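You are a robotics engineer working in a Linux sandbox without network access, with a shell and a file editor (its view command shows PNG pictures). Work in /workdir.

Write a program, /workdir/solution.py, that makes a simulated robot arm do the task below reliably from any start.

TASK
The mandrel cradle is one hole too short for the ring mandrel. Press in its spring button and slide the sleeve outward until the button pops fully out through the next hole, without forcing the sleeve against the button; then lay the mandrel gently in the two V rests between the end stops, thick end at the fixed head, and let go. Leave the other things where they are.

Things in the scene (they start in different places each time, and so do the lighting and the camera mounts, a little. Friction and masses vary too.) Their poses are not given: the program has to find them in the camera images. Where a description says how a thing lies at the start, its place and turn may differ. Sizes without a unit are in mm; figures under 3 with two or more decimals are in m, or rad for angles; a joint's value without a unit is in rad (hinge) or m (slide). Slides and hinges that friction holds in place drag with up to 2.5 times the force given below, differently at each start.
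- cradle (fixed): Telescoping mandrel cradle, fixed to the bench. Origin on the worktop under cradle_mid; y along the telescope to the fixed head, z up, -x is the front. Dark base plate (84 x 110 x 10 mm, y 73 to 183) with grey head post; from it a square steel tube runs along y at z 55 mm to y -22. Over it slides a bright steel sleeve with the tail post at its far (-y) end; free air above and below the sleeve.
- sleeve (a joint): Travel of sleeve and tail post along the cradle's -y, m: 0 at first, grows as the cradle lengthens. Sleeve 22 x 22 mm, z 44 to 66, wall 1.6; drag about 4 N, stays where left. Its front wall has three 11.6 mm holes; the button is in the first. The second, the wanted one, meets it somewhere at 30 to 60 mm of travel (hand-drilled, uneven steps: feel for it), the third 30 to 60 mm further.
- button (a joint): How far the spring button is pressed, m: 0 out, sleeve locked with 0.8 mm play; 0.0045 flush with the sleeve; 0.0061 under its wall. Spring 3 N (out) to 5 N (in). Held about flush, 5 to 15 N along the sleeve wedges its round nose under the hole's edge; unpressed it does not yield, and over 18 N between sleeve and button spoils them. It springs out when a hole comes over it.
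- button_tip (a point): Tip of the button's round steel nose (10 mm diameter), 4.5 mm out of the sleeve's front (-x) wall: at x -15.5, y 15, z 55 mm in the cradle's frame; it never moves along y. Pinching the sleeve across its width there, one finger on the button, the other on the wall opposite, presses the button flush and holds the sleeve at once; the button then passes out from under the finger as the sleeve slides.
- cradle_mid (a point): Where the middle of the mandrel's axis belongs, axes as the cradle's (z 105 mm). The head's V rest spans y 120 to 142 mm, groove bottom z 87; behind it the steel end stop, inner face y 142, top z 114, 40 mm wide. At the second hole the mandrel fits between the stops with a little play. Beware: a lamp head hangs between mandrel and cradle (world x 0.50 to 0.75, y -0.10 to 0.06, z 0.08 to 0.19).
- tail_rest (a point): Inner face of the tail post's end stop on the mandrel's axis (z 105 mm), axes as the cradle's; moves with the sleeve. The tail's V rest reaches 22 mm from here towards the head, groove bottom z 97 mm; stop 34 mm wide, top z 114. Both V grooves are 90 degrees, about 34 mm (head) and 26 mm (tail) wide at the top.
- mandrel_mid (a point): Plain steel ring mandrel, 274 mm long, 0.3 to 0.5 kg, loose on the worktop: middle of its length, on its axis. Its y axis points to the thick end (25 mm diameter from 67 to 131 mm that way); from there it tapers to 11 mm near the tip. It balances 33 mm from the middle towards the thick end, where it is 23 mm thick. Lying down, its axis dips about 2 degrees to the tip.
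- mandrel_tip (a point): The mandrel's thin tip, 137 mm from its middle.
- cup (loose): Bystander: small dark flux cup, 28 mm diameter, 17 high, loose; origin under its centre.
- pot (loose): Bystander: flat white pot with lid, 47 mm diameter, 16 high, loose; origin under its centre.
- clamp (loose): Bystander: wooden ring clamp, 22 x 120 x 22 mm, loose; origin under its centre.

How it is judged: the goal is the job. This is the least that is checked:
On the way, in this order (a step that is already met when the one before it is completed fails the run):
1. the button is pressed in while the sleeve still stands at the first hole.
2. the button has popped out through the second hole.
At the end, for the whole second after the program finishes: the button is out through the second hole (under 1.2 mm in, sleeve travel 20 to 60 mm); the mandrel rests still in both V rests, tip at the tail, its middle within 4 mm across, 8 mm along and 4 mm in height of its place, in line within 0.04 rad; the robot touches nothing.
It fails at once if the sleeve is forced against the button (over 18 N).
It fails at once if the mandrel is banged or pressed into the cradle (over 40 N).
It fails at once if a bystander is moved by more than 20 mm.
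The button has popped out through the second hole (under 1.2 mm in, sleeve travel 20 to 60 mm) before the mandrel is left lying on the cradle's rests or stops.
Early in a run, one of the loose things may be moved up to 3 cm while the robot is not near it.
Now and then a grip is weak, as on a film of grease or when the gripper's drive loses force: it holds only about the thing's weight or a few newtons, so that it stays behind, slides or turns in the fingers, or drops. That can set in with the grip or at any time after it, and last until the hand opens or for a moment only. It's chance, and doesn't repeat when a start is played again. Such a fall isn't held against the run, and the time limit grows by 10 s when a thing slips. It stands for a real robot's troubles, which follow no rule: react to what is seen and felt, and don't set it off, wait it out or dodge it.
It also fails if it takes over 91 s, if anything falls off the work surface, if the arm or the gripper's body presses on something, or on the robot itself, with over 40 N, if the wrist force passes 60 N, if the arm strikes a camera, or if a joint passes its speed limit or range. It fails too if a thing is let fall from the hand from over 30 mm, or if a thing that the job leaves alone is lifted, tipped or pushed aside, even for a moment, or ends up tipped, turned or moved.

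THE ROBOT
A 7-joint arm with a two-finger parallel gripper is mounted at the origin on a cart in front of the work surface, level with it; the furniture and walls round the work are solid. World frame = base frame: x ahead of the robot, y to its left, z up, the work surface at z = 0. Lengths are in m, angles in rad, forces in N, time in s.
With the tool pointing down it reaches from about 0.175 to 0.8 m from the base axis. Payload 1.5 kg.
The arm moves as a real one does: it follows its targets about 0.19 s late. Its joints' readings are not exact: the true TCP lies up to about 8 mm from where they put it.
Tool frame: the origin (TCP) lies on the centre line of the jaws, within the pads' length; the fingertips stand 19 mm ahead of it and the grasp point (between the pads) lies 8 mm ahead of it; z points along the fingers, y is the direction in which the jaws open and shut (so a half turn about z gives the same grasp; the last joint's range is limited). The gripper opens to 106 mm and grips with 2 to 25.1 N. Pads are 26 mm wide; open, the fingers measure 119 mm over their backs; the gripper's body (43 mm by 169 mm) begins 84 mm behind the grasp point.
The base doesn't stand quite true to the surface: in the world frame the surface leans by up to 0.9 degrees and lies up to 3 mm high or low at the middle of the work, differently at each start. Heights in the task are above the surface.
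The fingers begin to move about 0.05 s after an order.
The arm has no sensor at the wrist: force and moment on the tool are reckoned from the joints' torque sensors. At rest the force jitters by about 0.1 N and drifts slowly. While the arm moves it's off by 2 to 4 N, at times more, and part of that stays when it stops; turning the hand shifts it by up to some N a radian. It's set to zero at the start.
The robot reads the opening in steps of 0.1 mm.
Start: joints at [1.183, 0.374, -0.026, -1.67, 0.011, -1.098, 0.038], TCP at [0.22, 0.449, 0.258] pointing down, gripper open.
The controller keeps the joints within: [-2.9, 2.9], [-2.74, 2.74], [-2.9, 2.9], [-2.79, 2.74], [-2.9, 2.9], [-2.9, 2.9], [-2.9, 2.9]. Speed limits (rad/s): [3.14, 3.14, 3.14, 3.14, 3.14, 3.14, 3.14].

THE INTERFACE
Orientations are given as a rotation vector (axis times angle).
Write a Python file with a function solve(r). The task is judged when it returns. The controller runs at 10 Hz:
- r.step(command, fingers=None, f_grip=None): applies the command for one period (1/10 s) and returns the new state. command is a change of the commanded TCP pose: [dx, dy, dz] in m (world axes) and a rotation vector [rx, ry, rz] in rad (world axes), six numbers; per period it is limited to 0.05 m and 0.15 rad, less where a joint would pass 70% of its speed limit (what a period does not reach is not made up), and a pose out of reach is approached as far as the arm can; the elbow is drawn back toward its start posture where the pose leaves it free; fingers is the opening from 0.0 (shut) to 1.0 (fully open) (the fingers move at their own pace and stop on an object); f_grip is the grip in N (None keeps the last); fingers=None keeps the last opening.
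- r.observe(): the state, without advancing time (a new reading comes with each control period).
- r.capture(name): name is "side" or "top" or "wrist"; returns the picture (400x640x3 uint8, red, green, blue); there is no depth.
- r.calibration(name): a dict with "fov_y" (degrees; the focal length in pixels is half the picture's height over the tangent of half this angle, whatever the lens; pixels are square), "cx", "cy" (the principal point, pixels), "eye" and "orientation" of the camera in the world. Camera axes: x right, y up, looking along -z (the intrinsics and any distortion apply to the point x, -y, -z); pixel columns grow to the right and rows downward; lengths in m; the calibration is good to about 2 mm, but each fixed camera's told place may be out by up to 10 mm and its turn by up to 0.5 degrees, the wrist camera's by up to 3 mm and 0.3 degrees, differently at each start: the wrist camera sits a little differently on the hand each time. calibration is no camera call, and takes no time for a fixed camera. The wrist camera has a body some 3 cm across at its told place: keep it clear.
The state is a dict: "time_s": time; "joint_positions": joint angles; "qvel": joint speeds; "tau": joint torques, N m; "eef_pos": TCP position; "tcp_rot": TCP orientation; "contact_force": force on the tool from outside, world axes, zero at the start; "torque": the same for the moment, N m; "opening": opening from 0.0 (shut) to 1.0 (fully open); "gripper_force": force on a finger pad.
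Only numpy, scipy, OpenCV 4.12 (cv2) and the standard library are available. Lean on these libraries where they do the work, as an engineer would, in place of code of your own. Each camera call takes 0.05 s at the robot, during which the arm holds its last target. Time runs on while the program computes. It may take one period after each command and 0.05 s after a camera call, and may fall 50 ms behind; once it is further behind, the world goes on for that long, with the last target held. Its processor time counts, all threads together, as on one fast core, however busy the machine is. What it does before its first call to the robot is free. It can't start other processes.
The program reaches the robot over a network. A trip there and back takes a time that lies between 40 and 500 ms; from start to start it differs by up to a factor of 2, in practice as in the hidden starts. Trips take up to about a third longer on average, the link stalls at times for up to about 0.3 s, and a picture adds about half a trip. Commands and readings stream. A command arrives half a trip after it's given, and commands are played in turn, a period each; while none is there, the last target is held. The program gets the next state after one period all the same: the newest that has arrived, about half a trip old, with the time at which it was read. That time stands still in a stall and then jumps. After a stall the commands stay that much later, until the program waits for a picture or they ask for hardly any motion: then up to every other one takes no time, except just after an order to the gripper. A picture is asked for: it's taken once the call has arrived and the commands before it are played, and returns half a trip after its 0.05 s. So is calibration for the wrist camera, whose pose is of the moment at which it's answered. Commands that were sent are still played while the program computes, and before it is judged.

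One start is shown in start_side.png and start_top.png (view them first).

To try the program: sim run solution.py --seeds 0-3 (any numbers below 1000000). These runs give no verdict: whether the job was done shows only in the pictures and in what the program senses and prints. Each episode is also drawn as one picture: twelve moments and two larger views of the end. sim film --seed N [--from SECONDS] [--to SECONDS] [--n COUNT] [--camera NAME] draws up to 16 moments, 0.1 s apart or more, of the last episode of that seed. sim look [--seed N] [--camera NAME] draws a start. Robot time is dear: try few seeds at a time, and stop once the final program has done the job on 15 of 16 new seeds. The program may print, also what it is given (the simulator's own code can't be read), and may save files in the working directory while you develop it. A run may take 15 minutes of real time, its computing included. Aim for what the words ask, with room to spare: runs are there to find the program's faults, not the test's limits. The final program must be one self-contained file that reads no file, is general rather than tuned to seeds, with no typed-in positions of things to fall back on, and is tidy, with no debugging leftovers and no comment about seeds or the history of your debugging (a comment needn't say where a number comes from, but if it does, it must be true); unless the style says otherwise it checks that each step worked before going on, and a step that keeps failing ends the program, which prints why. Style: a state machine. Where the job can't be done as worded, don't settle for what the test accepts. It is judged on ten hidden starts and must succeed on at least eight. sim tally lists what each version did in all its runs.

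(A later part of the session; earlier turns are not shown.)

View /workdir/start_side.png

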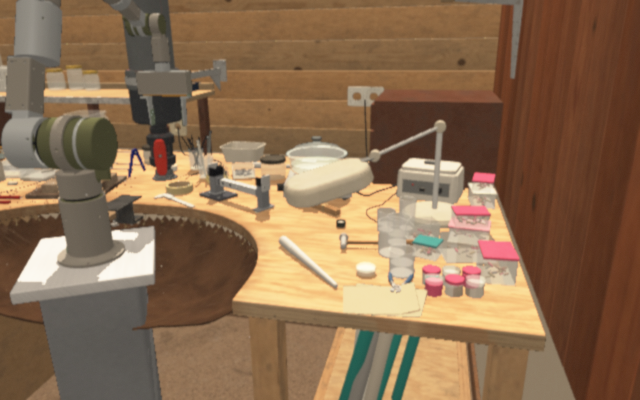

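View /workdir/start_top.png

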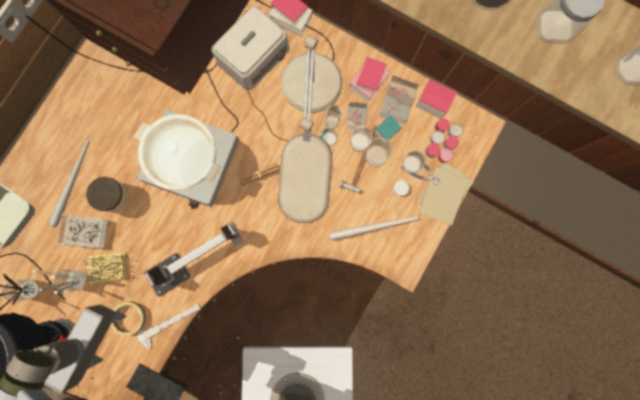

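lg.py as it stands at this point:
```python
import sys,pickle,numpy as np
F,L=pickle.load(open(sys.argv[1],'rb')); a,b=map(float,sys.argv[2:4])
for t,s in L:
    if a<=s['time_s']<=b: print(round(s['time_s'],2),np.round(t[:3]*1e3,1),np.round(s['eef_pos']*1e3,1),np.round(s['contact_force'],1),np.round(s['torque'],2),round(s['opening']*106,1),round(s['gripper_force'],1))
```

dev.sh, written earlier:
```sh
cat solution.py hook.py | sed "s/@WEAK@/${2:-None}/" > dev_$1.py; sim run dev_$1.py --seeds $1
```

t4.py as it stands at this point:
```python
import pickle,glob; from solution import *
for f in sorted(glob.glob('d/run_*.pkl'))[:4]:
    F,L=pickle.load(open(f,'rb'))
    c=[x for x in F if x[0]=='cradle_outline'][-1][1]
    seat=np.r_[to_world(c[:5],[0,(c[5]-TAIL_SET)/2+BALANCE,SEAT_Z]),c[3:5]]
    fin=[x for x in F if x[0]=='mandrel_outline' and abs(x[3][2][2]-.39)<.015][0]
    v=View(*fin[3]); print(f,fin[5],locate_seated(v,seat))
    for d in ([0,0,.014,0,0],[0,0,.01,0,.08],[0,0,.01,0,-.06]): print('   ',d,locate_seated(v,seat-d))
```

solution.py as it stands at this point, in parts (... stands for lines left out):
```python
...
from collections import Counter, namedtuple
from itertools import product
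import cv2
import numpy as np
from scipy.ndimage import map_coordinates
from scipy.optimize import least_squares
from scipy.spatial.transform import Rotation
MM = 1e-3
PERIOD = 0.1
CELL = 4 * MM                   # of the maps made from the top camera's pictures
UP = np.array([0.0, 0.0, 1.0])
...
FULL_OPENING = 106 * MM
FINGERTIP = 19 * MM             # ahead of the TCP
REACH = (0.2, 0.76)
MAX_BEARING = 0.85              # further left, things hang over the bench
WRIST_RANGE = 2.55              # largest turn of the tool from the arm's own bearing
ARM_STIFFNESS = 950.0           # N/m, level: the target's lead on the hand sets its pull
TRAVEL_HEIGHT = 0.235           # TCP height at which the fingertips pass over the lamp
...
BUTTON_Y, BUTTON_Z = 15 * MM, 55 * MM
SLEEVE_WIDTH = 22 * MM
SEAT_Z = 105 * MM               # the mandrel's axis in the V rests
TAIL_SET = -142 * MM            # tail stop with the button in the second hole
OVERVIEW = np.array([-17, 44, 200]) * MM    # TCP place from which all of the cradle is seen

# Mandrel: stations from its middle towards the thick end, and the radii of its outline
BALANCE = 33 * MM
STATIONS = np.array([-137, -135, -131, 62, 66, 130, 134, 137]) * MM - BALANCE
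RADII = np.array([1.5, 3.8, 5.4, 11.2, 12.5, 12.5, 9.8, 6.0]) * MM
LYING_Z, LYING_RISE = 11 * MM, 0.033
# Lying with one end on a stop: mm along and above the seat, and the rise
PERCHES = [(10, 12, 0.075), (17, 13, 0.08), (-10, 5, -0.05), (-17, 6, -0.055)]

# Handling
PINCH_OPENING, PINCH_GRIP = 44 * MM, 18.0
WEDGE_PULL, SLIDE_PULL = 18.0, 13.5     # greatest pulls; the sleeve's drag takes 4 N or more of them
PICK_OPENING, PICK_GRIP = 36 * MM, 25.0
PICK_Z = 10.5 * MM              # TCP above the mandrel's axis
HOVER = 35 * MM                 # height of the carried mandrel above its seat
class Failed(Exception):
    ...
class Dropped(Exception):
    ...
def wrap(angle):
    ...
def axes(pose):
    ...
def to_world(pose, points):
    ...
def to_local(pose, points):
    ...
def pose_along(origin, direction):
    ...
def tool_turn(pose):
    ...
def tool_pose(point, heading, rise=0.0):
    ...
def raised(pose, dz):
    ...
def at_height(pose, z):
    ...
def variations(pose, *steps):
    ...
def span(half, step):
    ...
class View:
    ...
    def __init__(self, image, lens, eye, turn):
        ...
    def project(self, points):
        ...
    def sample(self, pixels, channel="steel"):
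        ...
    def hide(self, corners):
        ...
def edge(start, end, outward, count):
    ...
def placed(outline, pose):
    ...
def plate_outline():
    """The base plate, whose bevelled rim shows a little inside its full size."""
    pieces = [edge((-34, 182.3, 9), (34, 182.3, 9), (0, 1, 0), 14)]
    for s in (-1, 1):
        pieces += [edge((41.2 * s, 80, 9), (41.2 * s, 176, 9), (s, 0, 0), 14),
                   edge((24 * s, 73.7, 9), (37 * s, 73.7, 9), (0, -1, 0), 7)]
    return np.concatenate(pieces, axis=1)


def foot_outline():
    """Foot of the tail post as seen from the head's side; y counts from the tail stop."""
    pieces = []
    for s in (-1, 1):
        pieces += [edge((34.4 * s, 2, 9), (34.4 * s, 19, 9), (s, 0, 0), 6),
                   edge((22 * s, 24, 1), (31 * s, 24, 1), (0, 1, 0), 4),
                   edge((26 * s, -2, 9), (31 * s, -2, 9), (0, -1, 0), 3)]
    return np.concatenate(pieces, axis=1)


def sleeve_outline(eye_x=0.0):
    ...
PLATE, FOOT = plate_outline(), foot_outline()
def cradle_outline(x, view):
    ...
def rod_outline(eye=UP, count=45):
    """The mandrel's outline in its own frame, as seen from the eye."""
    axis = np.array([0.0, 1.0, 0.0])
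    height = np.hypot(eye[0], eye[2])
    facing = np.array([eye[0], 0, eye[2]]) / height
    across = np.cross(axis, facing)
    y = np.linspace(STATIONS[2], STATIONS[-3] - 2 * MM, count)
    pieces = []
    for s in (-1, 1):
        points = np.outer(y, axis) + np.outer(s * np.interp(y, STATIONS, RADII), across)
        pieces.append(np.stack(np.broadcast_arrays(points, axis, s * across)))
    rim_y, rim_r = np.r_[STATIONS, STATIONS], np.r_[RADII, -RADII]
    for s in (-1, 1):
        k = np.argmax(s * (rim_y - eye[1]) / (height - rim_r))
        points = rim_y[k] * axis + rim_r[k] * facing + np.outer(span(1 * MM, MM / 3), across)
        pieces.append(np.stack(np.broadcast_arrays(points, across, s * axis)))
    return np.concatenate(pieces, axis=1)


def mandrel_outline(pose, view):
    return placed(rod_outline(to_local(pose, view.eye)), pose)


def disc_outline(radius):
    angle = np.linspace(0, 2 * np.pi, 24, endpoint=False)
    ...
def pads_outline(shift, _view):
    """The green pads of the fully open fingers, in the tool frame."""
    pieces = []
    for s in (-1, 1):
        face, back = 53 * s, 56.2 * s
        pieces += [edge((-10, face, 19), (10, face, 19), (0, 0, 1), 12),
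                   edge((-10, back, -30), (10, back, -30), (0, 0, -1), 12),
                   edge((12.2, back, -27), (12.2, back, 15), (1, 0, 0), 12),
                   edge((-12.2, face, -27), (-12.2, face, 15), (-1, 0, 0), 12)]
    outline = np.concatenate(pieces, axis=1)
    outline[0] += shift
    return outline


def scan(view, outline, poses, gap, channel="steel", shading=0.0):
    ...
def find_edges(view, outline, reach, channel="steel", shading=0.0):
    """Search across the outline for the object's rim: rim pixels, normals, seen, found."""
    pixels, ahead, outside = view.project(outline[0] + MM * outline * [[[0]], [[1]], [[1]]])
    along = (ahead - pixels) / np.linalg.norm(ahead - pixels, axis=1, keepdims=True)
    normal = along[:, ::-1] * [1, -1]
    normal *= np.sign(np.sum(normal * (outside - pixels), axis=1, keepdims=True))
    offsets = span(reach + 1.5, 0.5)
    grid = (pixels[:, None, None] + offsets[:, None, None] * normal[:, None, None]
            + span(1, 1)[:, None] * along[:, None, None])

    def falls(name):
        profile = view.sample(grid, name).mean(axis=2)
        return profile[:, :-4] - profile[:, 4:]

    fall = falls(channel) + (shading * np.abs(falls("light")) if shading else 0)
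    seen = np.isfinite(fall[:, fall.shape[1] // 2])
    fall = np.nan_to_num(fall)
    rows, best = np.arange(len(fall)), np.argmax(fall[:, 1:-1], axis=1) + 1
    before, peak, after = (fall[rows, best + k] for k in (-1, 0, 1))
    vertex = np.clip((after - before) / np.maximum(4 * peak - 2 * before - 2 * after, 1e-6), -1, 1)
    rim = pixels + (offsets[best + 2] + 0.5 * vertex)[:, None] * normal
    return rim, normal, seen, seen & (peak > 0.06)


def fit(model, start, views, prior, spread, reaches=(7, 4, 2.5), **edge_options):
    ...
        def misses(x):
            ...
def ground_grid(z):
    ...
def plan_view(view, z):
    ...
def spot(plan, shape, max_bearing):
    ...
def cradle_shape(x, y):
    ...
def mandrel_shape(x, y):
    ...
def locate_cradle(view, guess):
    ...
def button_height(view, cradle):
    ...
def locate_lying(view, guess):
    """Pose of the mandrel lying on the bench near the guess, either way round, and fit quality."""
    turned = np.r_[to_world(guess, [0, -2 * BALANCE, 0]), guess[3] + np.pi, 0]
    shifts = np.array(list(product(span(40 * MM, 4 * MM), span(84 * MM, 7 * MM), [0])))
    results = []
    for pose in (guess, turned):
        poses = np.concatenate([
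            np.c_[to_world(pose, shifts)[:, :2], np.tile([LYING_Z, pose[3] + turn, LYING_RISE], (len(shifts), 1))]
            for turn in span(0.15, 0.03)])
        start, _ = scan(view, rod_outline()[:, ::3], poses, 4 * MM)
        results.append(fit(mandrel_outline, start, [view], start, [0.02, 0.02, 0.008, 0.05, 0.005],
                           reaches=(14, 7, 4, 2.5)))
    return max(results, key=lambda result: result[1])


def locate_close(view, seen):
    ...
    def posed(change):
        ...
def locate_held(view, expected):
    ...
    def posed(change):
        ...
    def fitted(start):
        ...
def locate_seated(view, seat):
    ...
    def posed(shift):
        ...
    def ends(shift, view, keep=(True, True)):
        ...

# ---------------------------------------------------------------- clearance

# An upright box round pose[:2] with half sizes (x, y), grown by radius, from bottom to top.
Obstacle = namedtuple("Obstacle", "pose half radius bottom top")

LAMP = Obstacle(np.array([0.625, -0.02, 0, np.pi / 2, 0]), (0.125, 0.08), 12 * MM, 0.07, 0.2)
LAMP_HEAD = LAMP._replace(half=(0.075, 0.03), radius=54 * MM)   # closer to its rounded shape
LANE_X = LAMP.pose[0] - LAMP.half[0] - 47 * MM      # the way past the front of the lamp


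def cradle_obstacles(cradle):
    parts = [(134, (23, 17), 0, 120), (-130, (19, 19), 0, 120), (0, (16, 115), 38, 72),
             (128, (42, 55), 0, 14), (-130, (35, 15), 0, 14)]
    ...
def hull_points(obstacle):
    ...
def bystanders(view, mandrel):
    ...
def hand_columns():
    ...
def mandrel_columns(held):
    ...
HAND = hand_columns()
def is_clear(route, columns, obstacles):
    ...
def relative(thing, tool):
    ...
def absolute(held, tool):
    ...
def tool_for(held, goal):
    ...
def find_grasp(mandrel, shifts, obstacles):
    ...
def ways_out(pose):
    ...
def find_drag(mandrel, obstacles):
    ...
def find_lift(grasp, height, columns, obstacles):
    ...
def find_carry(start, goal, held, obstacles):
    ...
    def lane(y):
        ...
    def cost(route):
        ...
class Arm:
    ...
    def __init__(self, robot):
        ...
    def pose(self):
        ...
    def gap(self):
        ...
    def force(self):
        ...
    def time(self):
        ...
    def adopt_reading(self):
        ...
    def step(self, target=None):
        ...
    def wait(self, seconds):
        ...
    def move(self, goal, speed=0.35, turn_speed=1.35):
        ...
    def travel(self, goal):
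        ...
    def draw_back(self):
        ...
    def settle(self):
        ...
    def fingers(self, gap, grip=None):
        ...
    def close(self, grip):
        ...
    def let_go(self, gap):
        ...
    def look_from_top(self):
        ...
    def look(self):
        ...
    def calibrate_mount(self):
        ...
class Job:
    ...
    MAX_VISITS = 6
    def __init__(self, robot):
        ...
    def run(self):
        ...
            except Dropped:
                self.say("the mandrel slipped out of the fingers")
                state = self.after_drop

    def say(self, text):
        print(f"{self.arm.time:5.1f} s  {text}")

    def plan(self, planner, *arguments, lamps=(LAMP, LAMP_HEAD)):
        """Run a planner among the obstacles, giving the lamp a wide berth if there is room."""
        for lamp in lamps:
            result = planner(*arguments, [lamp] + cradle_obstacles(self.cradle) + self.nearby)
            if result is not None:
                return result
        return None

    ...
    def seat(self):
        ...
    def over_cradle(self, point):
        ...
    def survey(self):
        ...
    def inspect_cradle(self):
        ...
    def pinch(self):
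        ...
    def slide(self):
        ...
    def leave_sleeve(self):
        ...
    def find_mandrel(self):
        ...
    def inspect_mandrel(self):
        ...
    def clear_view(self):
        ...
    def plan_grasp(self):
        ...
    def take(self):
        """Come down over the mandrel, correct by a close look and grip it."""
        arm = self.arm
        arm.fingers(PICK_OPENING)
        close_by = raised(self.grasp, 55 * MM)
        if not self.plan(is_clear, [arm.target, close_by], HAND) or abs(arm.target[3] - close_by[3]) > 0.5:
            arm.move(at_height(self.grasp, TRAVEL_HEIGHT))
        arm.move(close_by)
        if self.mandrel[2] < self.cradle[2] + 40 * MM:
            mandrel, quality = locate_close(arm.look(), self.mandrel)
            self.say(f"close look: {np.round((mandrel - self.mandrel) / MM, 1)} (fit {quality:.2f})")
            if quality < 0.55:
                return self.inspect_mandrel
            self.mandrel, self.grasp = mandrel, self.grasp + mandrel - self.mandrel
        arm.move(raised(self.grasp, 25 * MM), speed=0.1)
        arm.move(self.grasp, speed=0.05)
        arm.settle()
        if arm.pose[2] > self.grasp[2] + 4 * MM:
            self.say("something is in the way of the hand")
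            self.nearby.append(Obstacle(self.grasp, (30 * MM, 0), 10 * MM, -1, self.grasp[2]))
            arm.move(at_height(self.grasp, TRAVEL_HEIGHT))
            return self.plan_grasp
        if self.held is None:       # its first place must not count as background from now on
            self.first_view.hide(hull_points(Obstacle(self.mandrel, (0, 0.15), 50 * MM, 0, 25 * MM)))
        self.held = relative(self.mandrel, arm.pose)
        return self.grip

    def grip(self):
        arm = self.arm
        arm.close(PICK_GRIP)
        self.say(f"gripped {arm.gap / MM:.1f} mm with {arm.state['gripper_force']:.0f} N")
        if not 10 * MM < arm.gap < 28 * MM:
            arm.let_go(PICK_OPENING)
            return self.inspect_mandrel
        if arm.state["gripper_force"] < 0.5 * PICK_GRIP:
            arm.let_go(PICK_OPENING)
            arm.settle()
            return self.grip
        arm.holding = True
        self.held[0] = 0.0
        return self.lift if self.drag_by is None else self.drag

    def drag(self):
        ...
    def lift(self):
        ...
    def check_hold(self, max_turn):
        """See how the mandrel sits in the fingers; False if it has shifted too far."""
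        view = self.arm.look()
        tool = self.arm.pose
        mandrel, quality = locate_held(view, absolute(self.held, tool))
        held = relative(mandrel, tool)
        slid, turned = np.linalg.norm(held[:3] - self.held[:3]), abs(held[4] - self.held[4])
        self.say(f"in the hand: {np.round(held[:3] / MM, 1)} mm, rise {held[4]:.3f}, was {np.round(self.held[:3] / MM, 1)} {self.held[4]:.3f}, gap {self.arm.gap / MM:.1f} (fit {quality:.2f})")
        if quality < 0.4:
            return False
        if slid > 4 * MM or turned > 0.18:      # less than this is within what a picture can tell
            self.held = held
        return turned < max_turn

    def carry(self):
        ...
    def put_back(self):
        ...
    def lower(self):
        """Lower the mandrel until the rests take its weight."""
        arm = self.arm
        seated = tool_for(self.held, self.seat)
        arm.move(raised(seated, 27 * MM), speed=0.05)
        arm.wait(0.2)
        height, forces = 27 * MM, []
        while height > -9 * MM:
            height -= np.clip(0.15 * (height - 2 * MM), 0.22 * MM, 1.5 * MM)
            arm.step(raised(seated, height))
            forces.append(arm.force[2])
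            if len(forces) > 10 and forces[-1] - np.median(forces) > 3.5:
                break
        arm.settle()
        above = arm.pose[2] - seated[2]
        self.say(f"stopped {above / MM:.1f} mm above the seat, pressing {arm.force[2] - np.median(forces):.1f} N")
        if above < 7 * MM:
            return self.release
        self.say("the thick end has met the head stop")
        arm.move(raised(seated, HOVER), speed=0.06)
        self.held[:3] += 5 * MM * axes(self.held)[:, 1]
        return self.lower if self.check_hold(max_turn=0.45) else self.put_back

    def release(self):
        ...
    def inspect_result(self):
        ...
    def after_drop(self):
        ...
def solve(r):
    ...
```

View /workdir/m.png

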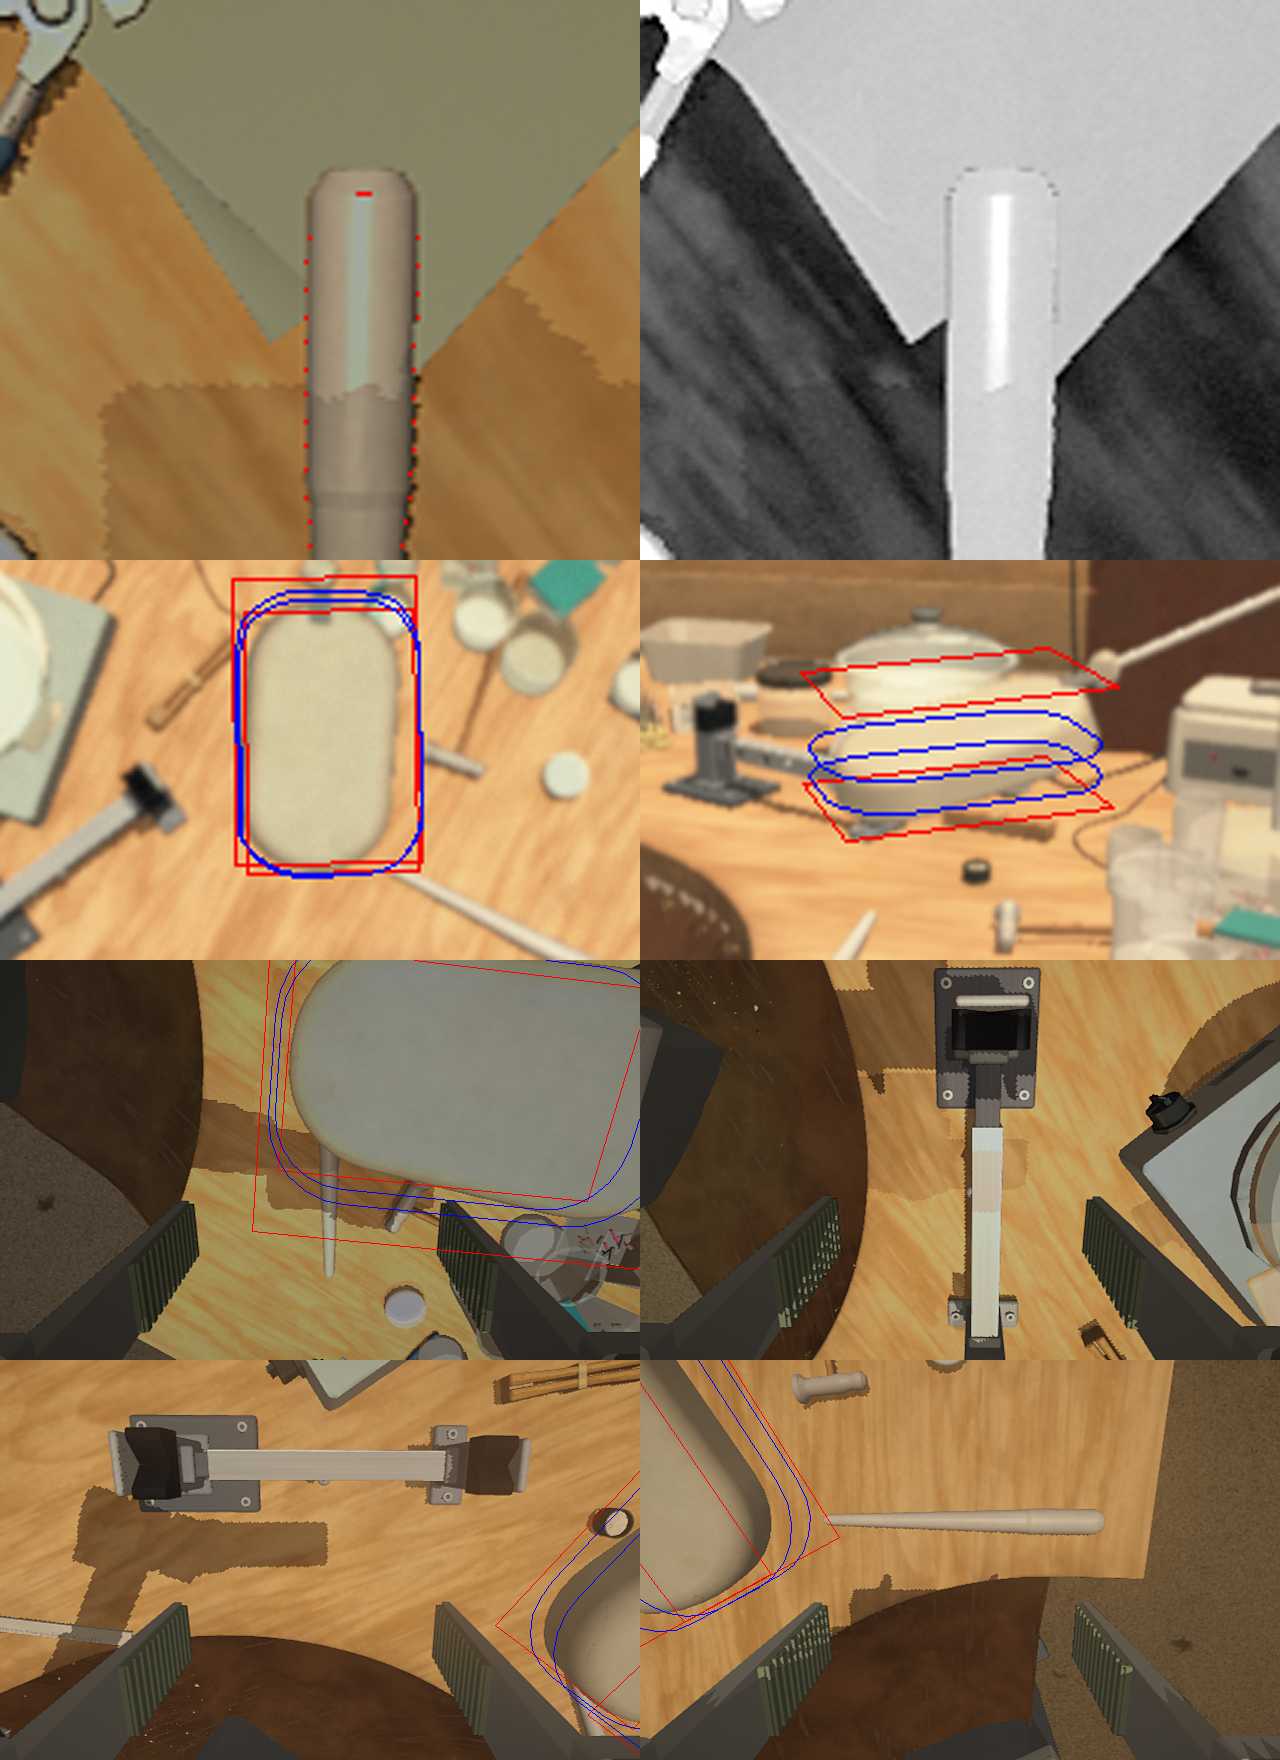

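```bash
cd /workdir; python3 - <<'E'
exec(open('ed.py').read())
rep("66, 130, 134, 137]","66, 130.5, 137]"); rep("12.5, 12.5, 9.8, 6.0]","12.5, 12.5, 8.0]")
rep("[-137, -135, -131,","[-137, -131,"); rep("[1.5, 3.8, 5.4,","[3.0, 5.4,")
rep("np.linspace(STATIONS[2], STATIONS[-3] - 2 * MM, count)","np.linspace(STATIONS[1], STATIONS[-2] - 2 * MM, count)")
between("    rim_y, rim_r =","    return np.concatenate(pieces, axis=1)\n\n\ndef mandrel_outline",'''    for s, end in ((-1, 0), (1, -1)):
        aside = np.linspace(-0.75, 0.75, 9)[:, None] * RADII[end]
        depth = np.sqrt(np.maximum(RADII ** 2 - aside ** 2, 0))
        rim_y, rim_z = np.tile(STATIONS, 2), np.c_[depth, -depth]
        k = np.argmax(s * (rim_y - eye[1]) / (height - rim_z), axis=1)
        points = np.outer(rim_y[k], axis) + np.outer(rim_z[np.arange(len(k)), k], facing) + aside * across
        pieces.append(np.stack(np.broadcast_arrays(points, across, s * axis)))
''')
rep('''    fall = falls(channel) + (shading * np.abs(falls("light")) if shading else 0)
''','''    fall = falls(channel)
    if channel == "steel":      # paper is as grey as steel, but greener
        fall += np.maximum(-falls("green"), 0) + shading * np.abs(falls("light"))
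''')
between("LAMP_HEAD =","LANE_X =",'''# The head is rounded within that box, and the lengthened cradle may reach into the box's corner.
LAMP_HEAD = Obstacle(np.array([0.627, -0.016, 0, np.pi / 2, 0]), (0.063, 0.01), 70 * MM, 0.07, 0.2)
LAMP_BERTHS = [LAMP] + [LAMP_HEAD._replace(radius=radius * MM) for radius in (70, 62, 50)]
''')
rep("lamps=(LAMP, LAMP_HEAD)","lamps=LAMP_BERTHS")
rep('''        self.held[0] = 0.0
        return self.lift if self.drag_by is None else self.drag
''','''        if self.drag_by is not None:
            return self.drag
        # The jaws centre the mandrel, and on its taper their gap tells where along it they are.
        self.held[0] = 0.0
        along = axes(self.held)[:, 1]
        excess = arm.gap - (BALANCE_GAP - TAPER * self.held[:3] @ along)
        if 0.35 * MM < abs(excess) < 0.8 * MM:
            self.held[:3] -= excess / TAPER * along
        return self.lift
''')
rep("LYING_Z, LYING_RISE","BALANCE_GAP, TAPER = 21.85 * MM, 0.06   # the jaws' gap at the balance point, and its growth per length\nLYING_Z, LYING_RISE")
rep("BALANCE_GAP - TAPER * self.held[:3] @ along","BALANCE_GAP - TAPER * self.held[1] * along[1]")
save()
E
cat > t8.py <<'E'
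import pickle,glob; from solution import *
for f in sorted(glob.glob('d/run_*.pkl')):
    F,L=pickle.load(open(f,'rb')); fs=[x for x in F if x[0]=='mandrel_outline' and .34<x[3][2][2]<.375][:2]
    b=max(fs,key=lambda x:x[2]); v=View(*b[3]); v.hide(hull_points(LAMP_HEAD)); m,q=locate_lying(v,b[1]+[.01,-.015,0,.03,0]); print(f[-9:],np.round(to_local(b[1],m[:3])*1e3,1),m[2].round(4),m[4].round(3),round(q,2),round(b[2],2))
E
python3 t8.py; python3 lg.py d/run_1799215364_2287.pkl 70.6 72.6
```

```text
_1827.pkl [-0.1 -0.1 -1.1] 0.0092 0.033 1.0 1.0
_1906.pkl [ 0.  -0.1 -2. ] 0.006 0.031 1.0 1.0
_1905.pkl [ 0.  -0.1  0.5] 0.0062 0.031 0.99 0.99
_1909.pkl [ 0.  -0.1 -0.9] 0.0099 0.033 1.0 1.0
_1957.pkl [ 0.1 -3.1 -6.1] 0.0054 0.033 0.87 0.52
_2095.pkl [0.  0.2 0.6] 0.0131 0.033 1.0 1.0
_2119.pkl [-0.   0.2 -0.5] 0.0074 0.03 1.0 0.98
_2120.pkl [ 0.   0.  -0.7] 0.0109 0.031 1.0 1.0
_2124.pkl [ 0.1 -0.1 -1.7] 0.0082 0.03 1.0 1.0
_2121.pkl [ 0.  -0.  -1.6] 0.0073 0.034 1.0 1.0
_2292.pkl [-0.  -0.1 -1.2] 0.0094 0.034 0.99 0.99
_2291.pkl [-0.  -0.1 -0.5] 0.0068 0.034 1.0 0.97
_2287.pkl [-0.1  5.2  5.3] 0.0079 0.031 1.0 0.94
70.64 [ 535.2 -291.1   17. ] [ 534.7 -291.3   17.7] [-2.8 -1.4  5.2] [0.07 0.02 0.25] 36.0 3.2
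70.74 [ 535.2 -291.1   17. ] [ 535.  -291.5   17.7] [-2.2 -2.2  4. ] [0.07 0.1  0.19] 36.0 1.7
70.84 [ 535.2 -291.1   17. ] [ 535.  -291.5   17.7] [-2.5 -1.9  4.7] [0.08 0.17 0.16] 36.0 2.3
70.93 [ 535.2 -291.1   17. ] [ 535.  -291.5   17.7] [-3.  -1.9  6. ] [0.12 0.23 0.18] 36.0 2.9
71.03 [ 535.2 -291.1   17. ] [ 536.6 -290.9   17.6] [0.4 0.9 4. ] [ 0.54 -0.39  0.17] 32.4 2.1
71.12 [ 535.2 -291.1   17. ] [ 538.3 -290.    17.6] [ 0.1 -0.5  5.5] [ 0.34 -0.48  0.33] 21.4 25.3
71.21 [ 535.2 -291.1   17. ] [ 537.9 -290.2   17.6] [-0.4 -1.8  4.5] [ 0.07 -0.39  0.27] 21.4 25.4
71.34 [ 535.2 -291.1   17. ] [ 537.9 -290.2   17.6] [ 0.2 -1.8  5.1] [ 0.13 -0.53  0.28] 21.4 25.3
71.43 [ 535.2 -291.1   19.2] [ 537.9 -290.2   17.6] [ 0.2 -1.6  4.9] [ 0.13 -0.54  0.27] 21.4 25.3
71.53 [ 535.2 -291.1   23.7] [ 537.9 -290.2   17.6] [ 0.2 -1.7  5. ] [ 0.15 -0.55  0.27] 21.4 25.3
71.64 [ 535.2 -291.1   30.3] [ 537.9 -290.2   17.6] [ 0.8 -2.   3.7] [ 0.02 -0.66  0.29] 21.4 25.1
71.74 [ 535.2 -291.1   39.2] [ 533.5 -289.9   17.7] [-1.9 -3.7 -4. ] [-0.25 -0.02  0.28] 21.4 25.0
71.84 [ 535.2 -291.1   50.2] [ 529.8 -289.4   20.7] [-1.9 -3.5 -6.1] [-0.22  0.14  0.1 ] 21.4 25.0
71.94 [ 535.2 -291.1   61.3] [ 532.2 -289.9   29.5] [-0.6 -2.4 -4.8] [-0.14 -0.    0.1 ] 21.4 25.0
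72.04 [ 535.2 -291.1   72.4] [ 532.5 -290.9   39.5] [-1.4 -2.8 -6.2] [-0.28  0.05  0.15] 21.4 25.0
72.12 [ 535.2 -291.1   83.5] [ 533.4 -291.2   48.1] [-2.4 -2.6 -5.2] [-0.22  0.08  0.24] 21.4 25.0
72.22 [ 535.2 -291.1   94.6] [ 534.5 -290.8   59.3] [ 0.2 -2.7 -5.4] [-0.23 -0.03  0.05] 21.4 25.0
72.33 [ 535.2 -291.1  105.6] [ 534.6 -290.8   71.3] [-0.9 -2.7 -5.2] [-0.22  0.02  0.14] 21.4 25.0
72.42 [ 535.2 -291.1  116.7] [ 534.8 -291.    82.4] [-1.8 -2.4 -3.8] [-0.09  0.11  0.22] 20.8 25.0
72.54 [ 535.2 -291.1  127.8] [ 534.8 -290.8   95.2] [-1.7 -2.8 -6. ] [-0.28  0.04  0.17] 20.8 25.0
```

```bash
cd /workdir; python3 -c "
import pickle,glob; from solution import *
F,L=pickle.load(open('d/run_1799215364_2287.pkl','rb'))
ims=[]
for t in (60.3,73.8,87.2,100.4):
    f=[x for x in F if abs(x[5]-t)<.1][0]; ims.append(cv2.resize(f[3][0][:,240:390,::-1],None,fx=3,fy=3,interpolation=cv2.INTER_CUBIC))
cv2.imwrite('m.png',np.hstack(ims))
"; python3 lg.py d/run_1799215364_2287.pkl 84.2 87.3 | cut -c1-200 | awk '{print $1,$(NF-1),$NF}' | tr '\n' ';'
```

View /workdir/m.png

```text
84.22 36.0 3.5;84.31 36.0 3.5;84.42 27.0 2.4;84.53 21.4 25.1;84.62 21.4 25.4;84.72 21.4 27.6;84.82 21.4 27.9;84.92 21.4 27.8;85.02 21.4 27.7;85.12 21.4 27.0;85.22 21.3 25.0;85.33 20.7 25.0;85.42 20.7 25.0;85.53 20.7 25.0;85.62 20.7 25.0;85.68 20.7 25.0;85.82 20.7 25.0;85.89 20.7 25.0;86.01 20.7 25.0;86.12 20.7 25.0;86.22 20.7 25.0;86.33 20.7 25.0;86.4 20.7 25.0;86.52 20.7 25.0;86.61 20.7 25.0;86.72 20.7 25.0;86.82 20.7 25.0;87.19 20.7 25.0;87.3 20.7 25.0;
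```

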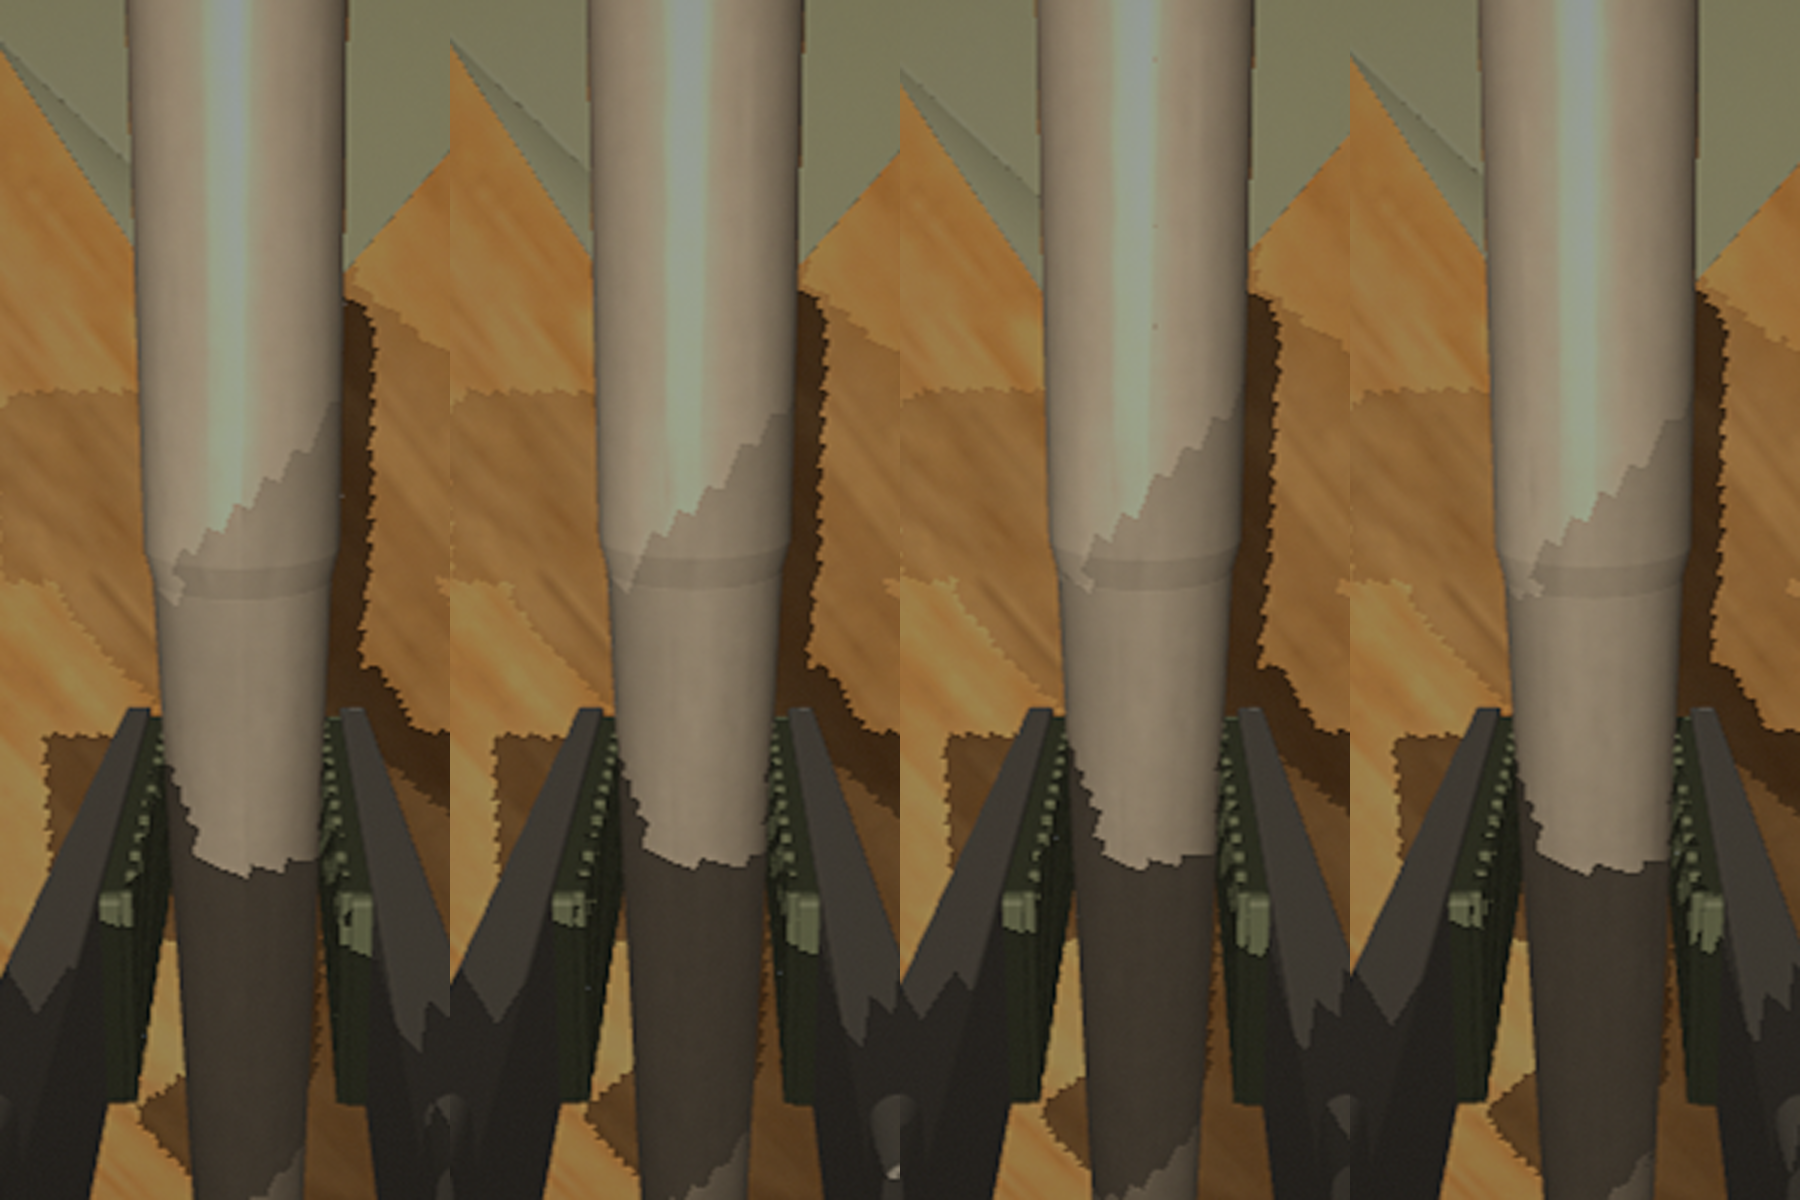

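```bash
cd /workdir; python3 - <<'E'
exec(open('ed.py').read())
between("        # The jaws centre the mandrel, and","        return self.lift\n","        self.held[0] = 0.0      # the jaws have centred it\n")
between("BALANCE_GAP, TAPER","LYING_Z, LYING_RISE","")
rep('''edge((-10, face, 19), (10, face, 19)''','''edge((-10, face, 17.8), (10, face, 17.8)''')
rep("(-10, back, -30), (10, back, -30)","(-10, back, -31.2), (10, back, -31.2)")
rep("slid > 4 * MM or","slid > 3 * MM or")
rep("if above < 7 * MM","if above < 8 * MM")
rep('''        arm.move(raised(self.grasp, 25 * MM), speed=0.1)
''','''        free_force = arm.force[2]
        arm.move(raised(self.grasp, 25 * MM), speed=0.1)
''')
rep('''        if self.held is None:       # its first''','''        if arm.force[2] > free_force + 4.0:     # the fingertips stand on the bench
            self.grasp = at_height(self.grasp, arm.pose[2] + 1 * MM)
            arm.move(self.grasp)
            arm.settle()
        if self.held is None:       # its first''')
save()
E
bash dev.sh 31 | cut -c1-150; bash dev.sh 100-105 | cut -c1-150
```

```text
seed 31: ran (41.76 s, 0.94 s of it while the program computed)
  peaks (forces smoothed over 0.04 s; joint_speed as a share of its limit): {'wrist_N': 14.64, 'joint_speed': 0.54}
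  printed:
      0.1 s  pads seen [ 0.4  2.4 -1.4] mm from where they were expected (fit 0.77)
      3.1 s  cradle at [4.710e-01 1.790e-01 1.000e-03 2.064e+00 2.000e-03], tail stop -108.2 mm, button 4.0 mm out (fit 1.00)
      5.7 s  pinched 22.1 mm with 18 N
      8.8 s  the sleeve is caught after 33.9 mm; drag 6.1 N, greatest pull 12.2 N
     11.7 s  cradle at [4.710e-01 1.800e-01 1.000e-03 2.065e+00 0.000e+00], tail stop -142.2 mm, button 4.2 mm out (fit 1.00)
     11.9 s  mandrel lead [ 0.544 -0.296  0.    -1.187  0.   ] contrast 0.22
     17.7 s  mandrel at [ 0.539 -0.294  0.009 -1.201  0.031] (fit 1.00)
     19.5 s  close look: [-0.7 -1.4  0.2 -3.9  0. ] (fit 0.99)
     22.3 s  gripped 21.7 mm with 25 N
     24.7 s  in the hand: [  0.1   0.3 -11. ] mm, rise 0.008, was [ 0.   0.3 -9.9] 0.032, gap 21.7 (fit 0.98)
     32.2 s  in the hand: [  0.    0.4 -11.3] mm, rise 0.001, was [ 0.   0.3 -9.9] 0.032, gap 21.7 (fit 0.86)
     37.5 s  stopped -0.4 mm above the seat, pressing 9.0 N
     40.3 s  the mandrel lies -0.3 mm across, 1.9 mm along, 0.001 rad askew (fit 0.64)
     40.3 s  done: the mandrel lies in the lengthened cradle
    /workdir/d/run_1799215522_2503.pkl
seed 31 drawn, picture: /workdir/pics/film_17_31.png
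1 run
seed 100: ran (54.05 s, 1.07 s of it while the program computed)
  peaks (forces smoothed over 0.04 s; joint_speed as a share of its limit): {'wrist_N': 13.57, 'joint_speed': 0.51}
  printed:
      0.1 s  pads seen [-3.1 -0.1 -1.4] mm from where they were expected (fit 0.78)
      3.3 s  cradle at [ 4.240e-01  2.280e-01 -1.000e-03  1.936e+00  6.000e-03], tail stop -108.9 mm, button 4.4 mm out (fit 1.00)
      6.2 s  pinched 22.0 mm with 18 N
      9.2 s  the sleeve is caught after 33.6 mm; drag 6.2 N, greatest pull 11.2 N
     12.1 s  cradle at [ 4.230e-01  2.290e-01 -1.000e-03  1.936e+00  4.000e-03], tail stop -142.3 mm, button 4.2 mm out (fit 1.00)
     12.4 s  mandrel lead [ 0.484 -0.12   0.     1.955  0.   ] contrast 0.25
     18.3 s  mandrel at [ 0.489 -0.095  0.01   1.982  0.031] (fit 1.00)
     20.1 s  close look: [-0.7 -1.2  4.3 -2.1  0. ] (fit 1.00)
     23.2 s  gripped 14.8 mm with 24 N
     23.2 s  drawing the mandrel out to where it can be grasped
     31.9 s  mandrel at [ 0.466 -0.191  0.008  1.981  0.035] (fit 1.00)
     33.7 s  close look: [-0.2 -2.2  1.2 -3.   0. ] (fit 1.00)
     36.4 s  gripped 21.7 mm with 25 N
     38.9 s  in the hand: [  0.    0.2 -10.5] mm, rise 0.027, was [  0.    0.2 -10.6] 0.035, gap 21.7 (fit 1.00)
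     43.7 s  in the hand: [  0.    0.2 -10.6] mm, rise 0.022, was [  0.    0.2 -10.6] 0.035, gap 21.7 (fit 0.86)
     49.7 s  stopped -1.3 mm above the seat, pressing 12.7 N
     52.6 s  the mandrel lies 0.6 mm across, 2.1 mm along, 0.001 rad askew (fit 0.64)
     52.6 s  done: the mandrel lies in the lengthened cradle
    /workdir/d/run_1799215591_2530.pkl
seed 101: ran (4.77 s, 0.42 s of it while the program computed)
  peaks (forces smoothed over 0.04 s; joint_speed as a share of its limit): {'wrist_N': 0.82, 'joint_speed': 0.61}
  printed:
      0.1 s  pads seen [-2.5  0.5 -2.1] mm from where they were expected (fit 0.78)
      3.3 s  cradle at [ 0.428  0.268 -0.013  2.126  0.052], tail stop -175.7 mm, button 4.2 mm out (fit 0.81)
      3.3 s  giving up: the sleeve has gone past the second hole
    /workdir/d/run_1799215535_2531.pkl
seed 102: ran (51.89 s, 1.12 s of it while the program computed)
  peaks (forces smoothed over 0.04 s; joint_speed as a share of its limit): {'wrist_N': 16.62, 'joint_speed': 0.59}
  printed:
      0.1 s  pads seen [ 0.  -0.2  1.6] mm from where they were expected (fit 0.95)
      2.8 s  cradle at [4.140e-01 2.880e-01 2.000e-03 2.018e+00 1.000e-02], tail stop -107.8 mm, button 4.4 mm out (fit 1.00)
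      5.7 s  pinched 21.9 mm with 18 N
      9.8 s  the sleeve is caught after 33.9 mm; drag 10.4 N, greatest pull 16.1 N
     12.6 s  cradle at [4.140e-01 2.880e-01 1.000e-03 2.017e+00 9.000e-03], tail stop -141.5 mm, button 4.4 mm out (fit 1.00)
     12.8 s  mandrel lead [ 0.472 -0.156  0.     2.164  0.   ] contrast 0.27
     18.4 s  mandrel at [ 0.468 -0.156  0.013  2.141 -0.068] (fit 1.00)
     23.0 s  close look: [-0.7 -0.5 -1.1  2.   0. ] (fit 0.87)
     25.6 s  gripped 20.0 mm with 25 N
     25.6 s  drawing the mandrel out to where it can be grasped
     30.3 s  mandrel at [ 0.494 -0.189  0.009  2.141  0.062] (fit 1.00)
     32.1 s  close look: [-1.  -2.2 -0.5 -3.4  0. ] (fit 1.00)
     34.6 s  gripped 22.0 mm with 25 N
     37.0 s  in the hand: [  0.   -0.1 -11.7] mm, rise 0.031, was [  0.   -0.1 -10.4] 0.062, gap 22.0 (fit 1.00)
     42.3 s  in the hand: [  0.   -0.1 -11. ] mm, rise 0.027, was [  0.   -0.1 -10.4] 0.062, gap 22.0 (fit 0.89)
     47.7 s  stopped -0.4 mm above the seat, pressing 10.2 N
     50.5 s  the mandrel lies 0.2 mm across, 1.8 mm along, 0.001 rad askew (fit 0.64)
     50.5 s  done: the mandrel lies in the lengthened cradle
    /workdir/d/run_1799215576_2529.pkl
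seed 103: ran (42.47 s, 0.92 s of it while the program computed)
  peaks (forces smoothed over 0.04 s; joint_speed as a share of its limit): {'wrist_N': 15.59, 'joint_speed': 0.56}
  printed:
      0.1 s  pads seen [-2.3  1.6 -1. ] mm from where they were expected (fit 0.71)
      3.1 s  cradle at [ 4.970e-01  2.710e-01 -3.000e-03  2.183e+00 -1.000e-03], tail stop -108.7 mm, button 4.2 mm out (fit 1.00)
      6.0 s  pinched 22.0 mm with 18 N
     10.1 s  the sleeve is caught after 33.7 mm; drag 9.1 N, greatest pull 15.1 N
     12.9 s  cradle at [ 4.970e-01  2.710e-01 -4.000e-03  2.183e+00  2.000e-03], tail stop -142.8 mm, button 4.3 mm out (fit 1.00)
     13.2 s  mandrel lead [ 0.504 -0.292  0.    -0.908  0.   ] contrast 0.22
     19.1 s  mandrel at [ 0.523 -0.321  0.005 -0.919  0.033] (fit 0.81)
     20.9 s  close look: [-1.  -1.7  2.6 -3.1  0. ] (fit 0.72)
     23.6 s  gripped 21.9 mm with 25 N
     26.0 s  in the hand: [  0.1   0.3 -11.8] mm, rise 0.017, was [  0.    0.3 -10. ] 0.034, gap 21.9 (fit 0.93)
     33.1 s  in the hand: [ -0.    0.3 -11.3] mm, rise -0.001, was [  0.    0.3 -10. ] 0.034, gap 21.9 (fit 0.90)
     38.2 s  stopped 0.7 mm above the seat, pressing 9.4 N
     41.1 s  the mandrel lies 0.2 mm across, 1.9 mm along, 0.001 rad askew (fit 1.00)
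     41.1 s  done: the mandrel lies in the lengthened cradle
    /workdir/d/run_1799215570_2533.pkl
seed 104: ran (51.16 s, 1.07 s of it while the program computed)
  peaks (forces smoothed over 0.04 s; joint_speed as a share of its limit): {'wrist_N': 12.86, 'joint_speed': 0.55}
  printed:
      0.1 s  pads seen [-2.5 -0.5 -1.2] mm from where they were expected (fit 0.54)
      2.8 s  cradle at [0.384 0.28  0.004 1.964 0.017], tail stop -108.2 mm, button 4.1 mm out (fit 1.00)
      5.6 s  pinched 21.9 mm with 18 N
      8.7 s  the sleeve is caught after 34.1 mm; drag 6.1 N, greatest pull 12.5 N
     11.4 s  cradle at [0.384 0.28  0.003 1.964 0.016], tail stop -142.6 mm, button 4.3 mm out (fit 1.00)
     11.6 s  mandrel lead [ 0.452 -0.152  0.     1.745  0.   ] contrast 0.27
     17.5 s  mandrel at [ 0.465 -0.145  0.01   1.743  0.031] (fit 1.00)
     22.1 s  close look: [-1.  -0.2  0.6 -1.9  0. ] (fit 1.00)
     24.7 s  gripped 20.7 mm with 25 N
     24.7 s  drawing the mandrel out to where it can be grasped
     29.4 s  mandrel at [ 0.461 -0.185  0.009  1.742  0.053] (fit 1.00)
     31.1 s  close look: [-1.4 -1.9 -0.1 -3.6  0. ] (fit 1.00)
     33.7 s  gripped 22.0 mm with 25 N
     36.1 s  in the hand: [ -0.    0.3 -10. ] mm, rise 0.039, was [  0.    0.3 -10.4] 0.053, gap 22.0 (fit 1.00)
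     41.1 s  in the hand: [ 0.   0.3 -9.9] mm, rise 0.038, was [  0.    0.3 -10.4] 0.053, gap 22.0 (fit 0.76)
     46.9 s  stopped -1.0 mm above the seat, pressing 10.6 N
     49.8 s  the mandrel lies 0.4 mm across, 1.6 mm along, 0.001 rad askew (fit 1.00)
     49.8 s  done: the mandrel lies in the lengthened cradle
    /workdir/d/run_1799215582_2561.pkl
seed 105: ran (41.59 s, 0.88 s of it while the program computed)
  peaks (forces smoothed over 0.04 s; joint_speed as a share of its limit): {'wrist_N': 17.31, 'joint_speed': 0.58}
  printed:
      0.1 s  pads seen [-0.6  2.9 -1.6] mm from where they were expected (fit 0.79)
      3.1 s  cradle at [0.409 0.248 0.003 2.083 0.008], tail stop -108.2 mm, button 4.2 mm out (fit 1.00)
      6.0 s  pinched 22.0 mm with 18 N
      9.8 s  the sleeve is caught after 34.2 mm; drag 11.6 N, greatest pull 16.8 N
     12.8 s  cradle at [4.090e-01 2.480e-01 2.000e-03 2.083e+00 7.000e-03], tail stop -142.9 mm, button 4.4 mm out (fit 1.00)
     13.1 s  mandrel lead [ 0.516 -0.204  0.     2.234  0.   ] contrast 0.23
     18.7 s  mandrel at [ 0.512 -0.21   0.012  2.285  0.031] (fit 1.00)
     20.6 s  close look: [-1.4 -1.2  0.9 -3.4  0. ] (fit 1.00)
     23.9 s  gripped 21.7 mm with 25 N
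     26.5 s  in the hand: [  0.1   0.1 -10.3] mm, rise 0.024, was [  0.    0.1 -10.4] 0.030, gap 21.7 (fit 1.00)
     31.6 s  in the hand: [  0.1   0.1 -10.2] mm, rise 0.022, was [  0.    0.1 -10.4] 0.030, gap 21.7 (fit 1.00)
     37.1 s  stopped -0.1 mm above the seat, pressing 11.7 N
     40.1 s  the mandrel lies 1.3 mm across, 0.9 mm along, 0.000 rad askew (fit 0.74)
     40.1 s  done: the mandrel lies in the lengthened cradle
    /workdir/d/run_1799215613_2569.pkl
seed 100 drawn, picture: /workdir/pics/film_23_100.png
seed 101 drawn, picture: /workdir/pics/film_23_101.png
seed 102 drawn, picture: /workdir/pics/film_23_102.png
seed 103 drawn, picture: /workdir/pics/film_23_103.png
seed 104 drawn, picture: /workdir/pics/film_23_104.png
seed 105 drawn, picture: /workdir/pics/film_23_105.png
6 run
```

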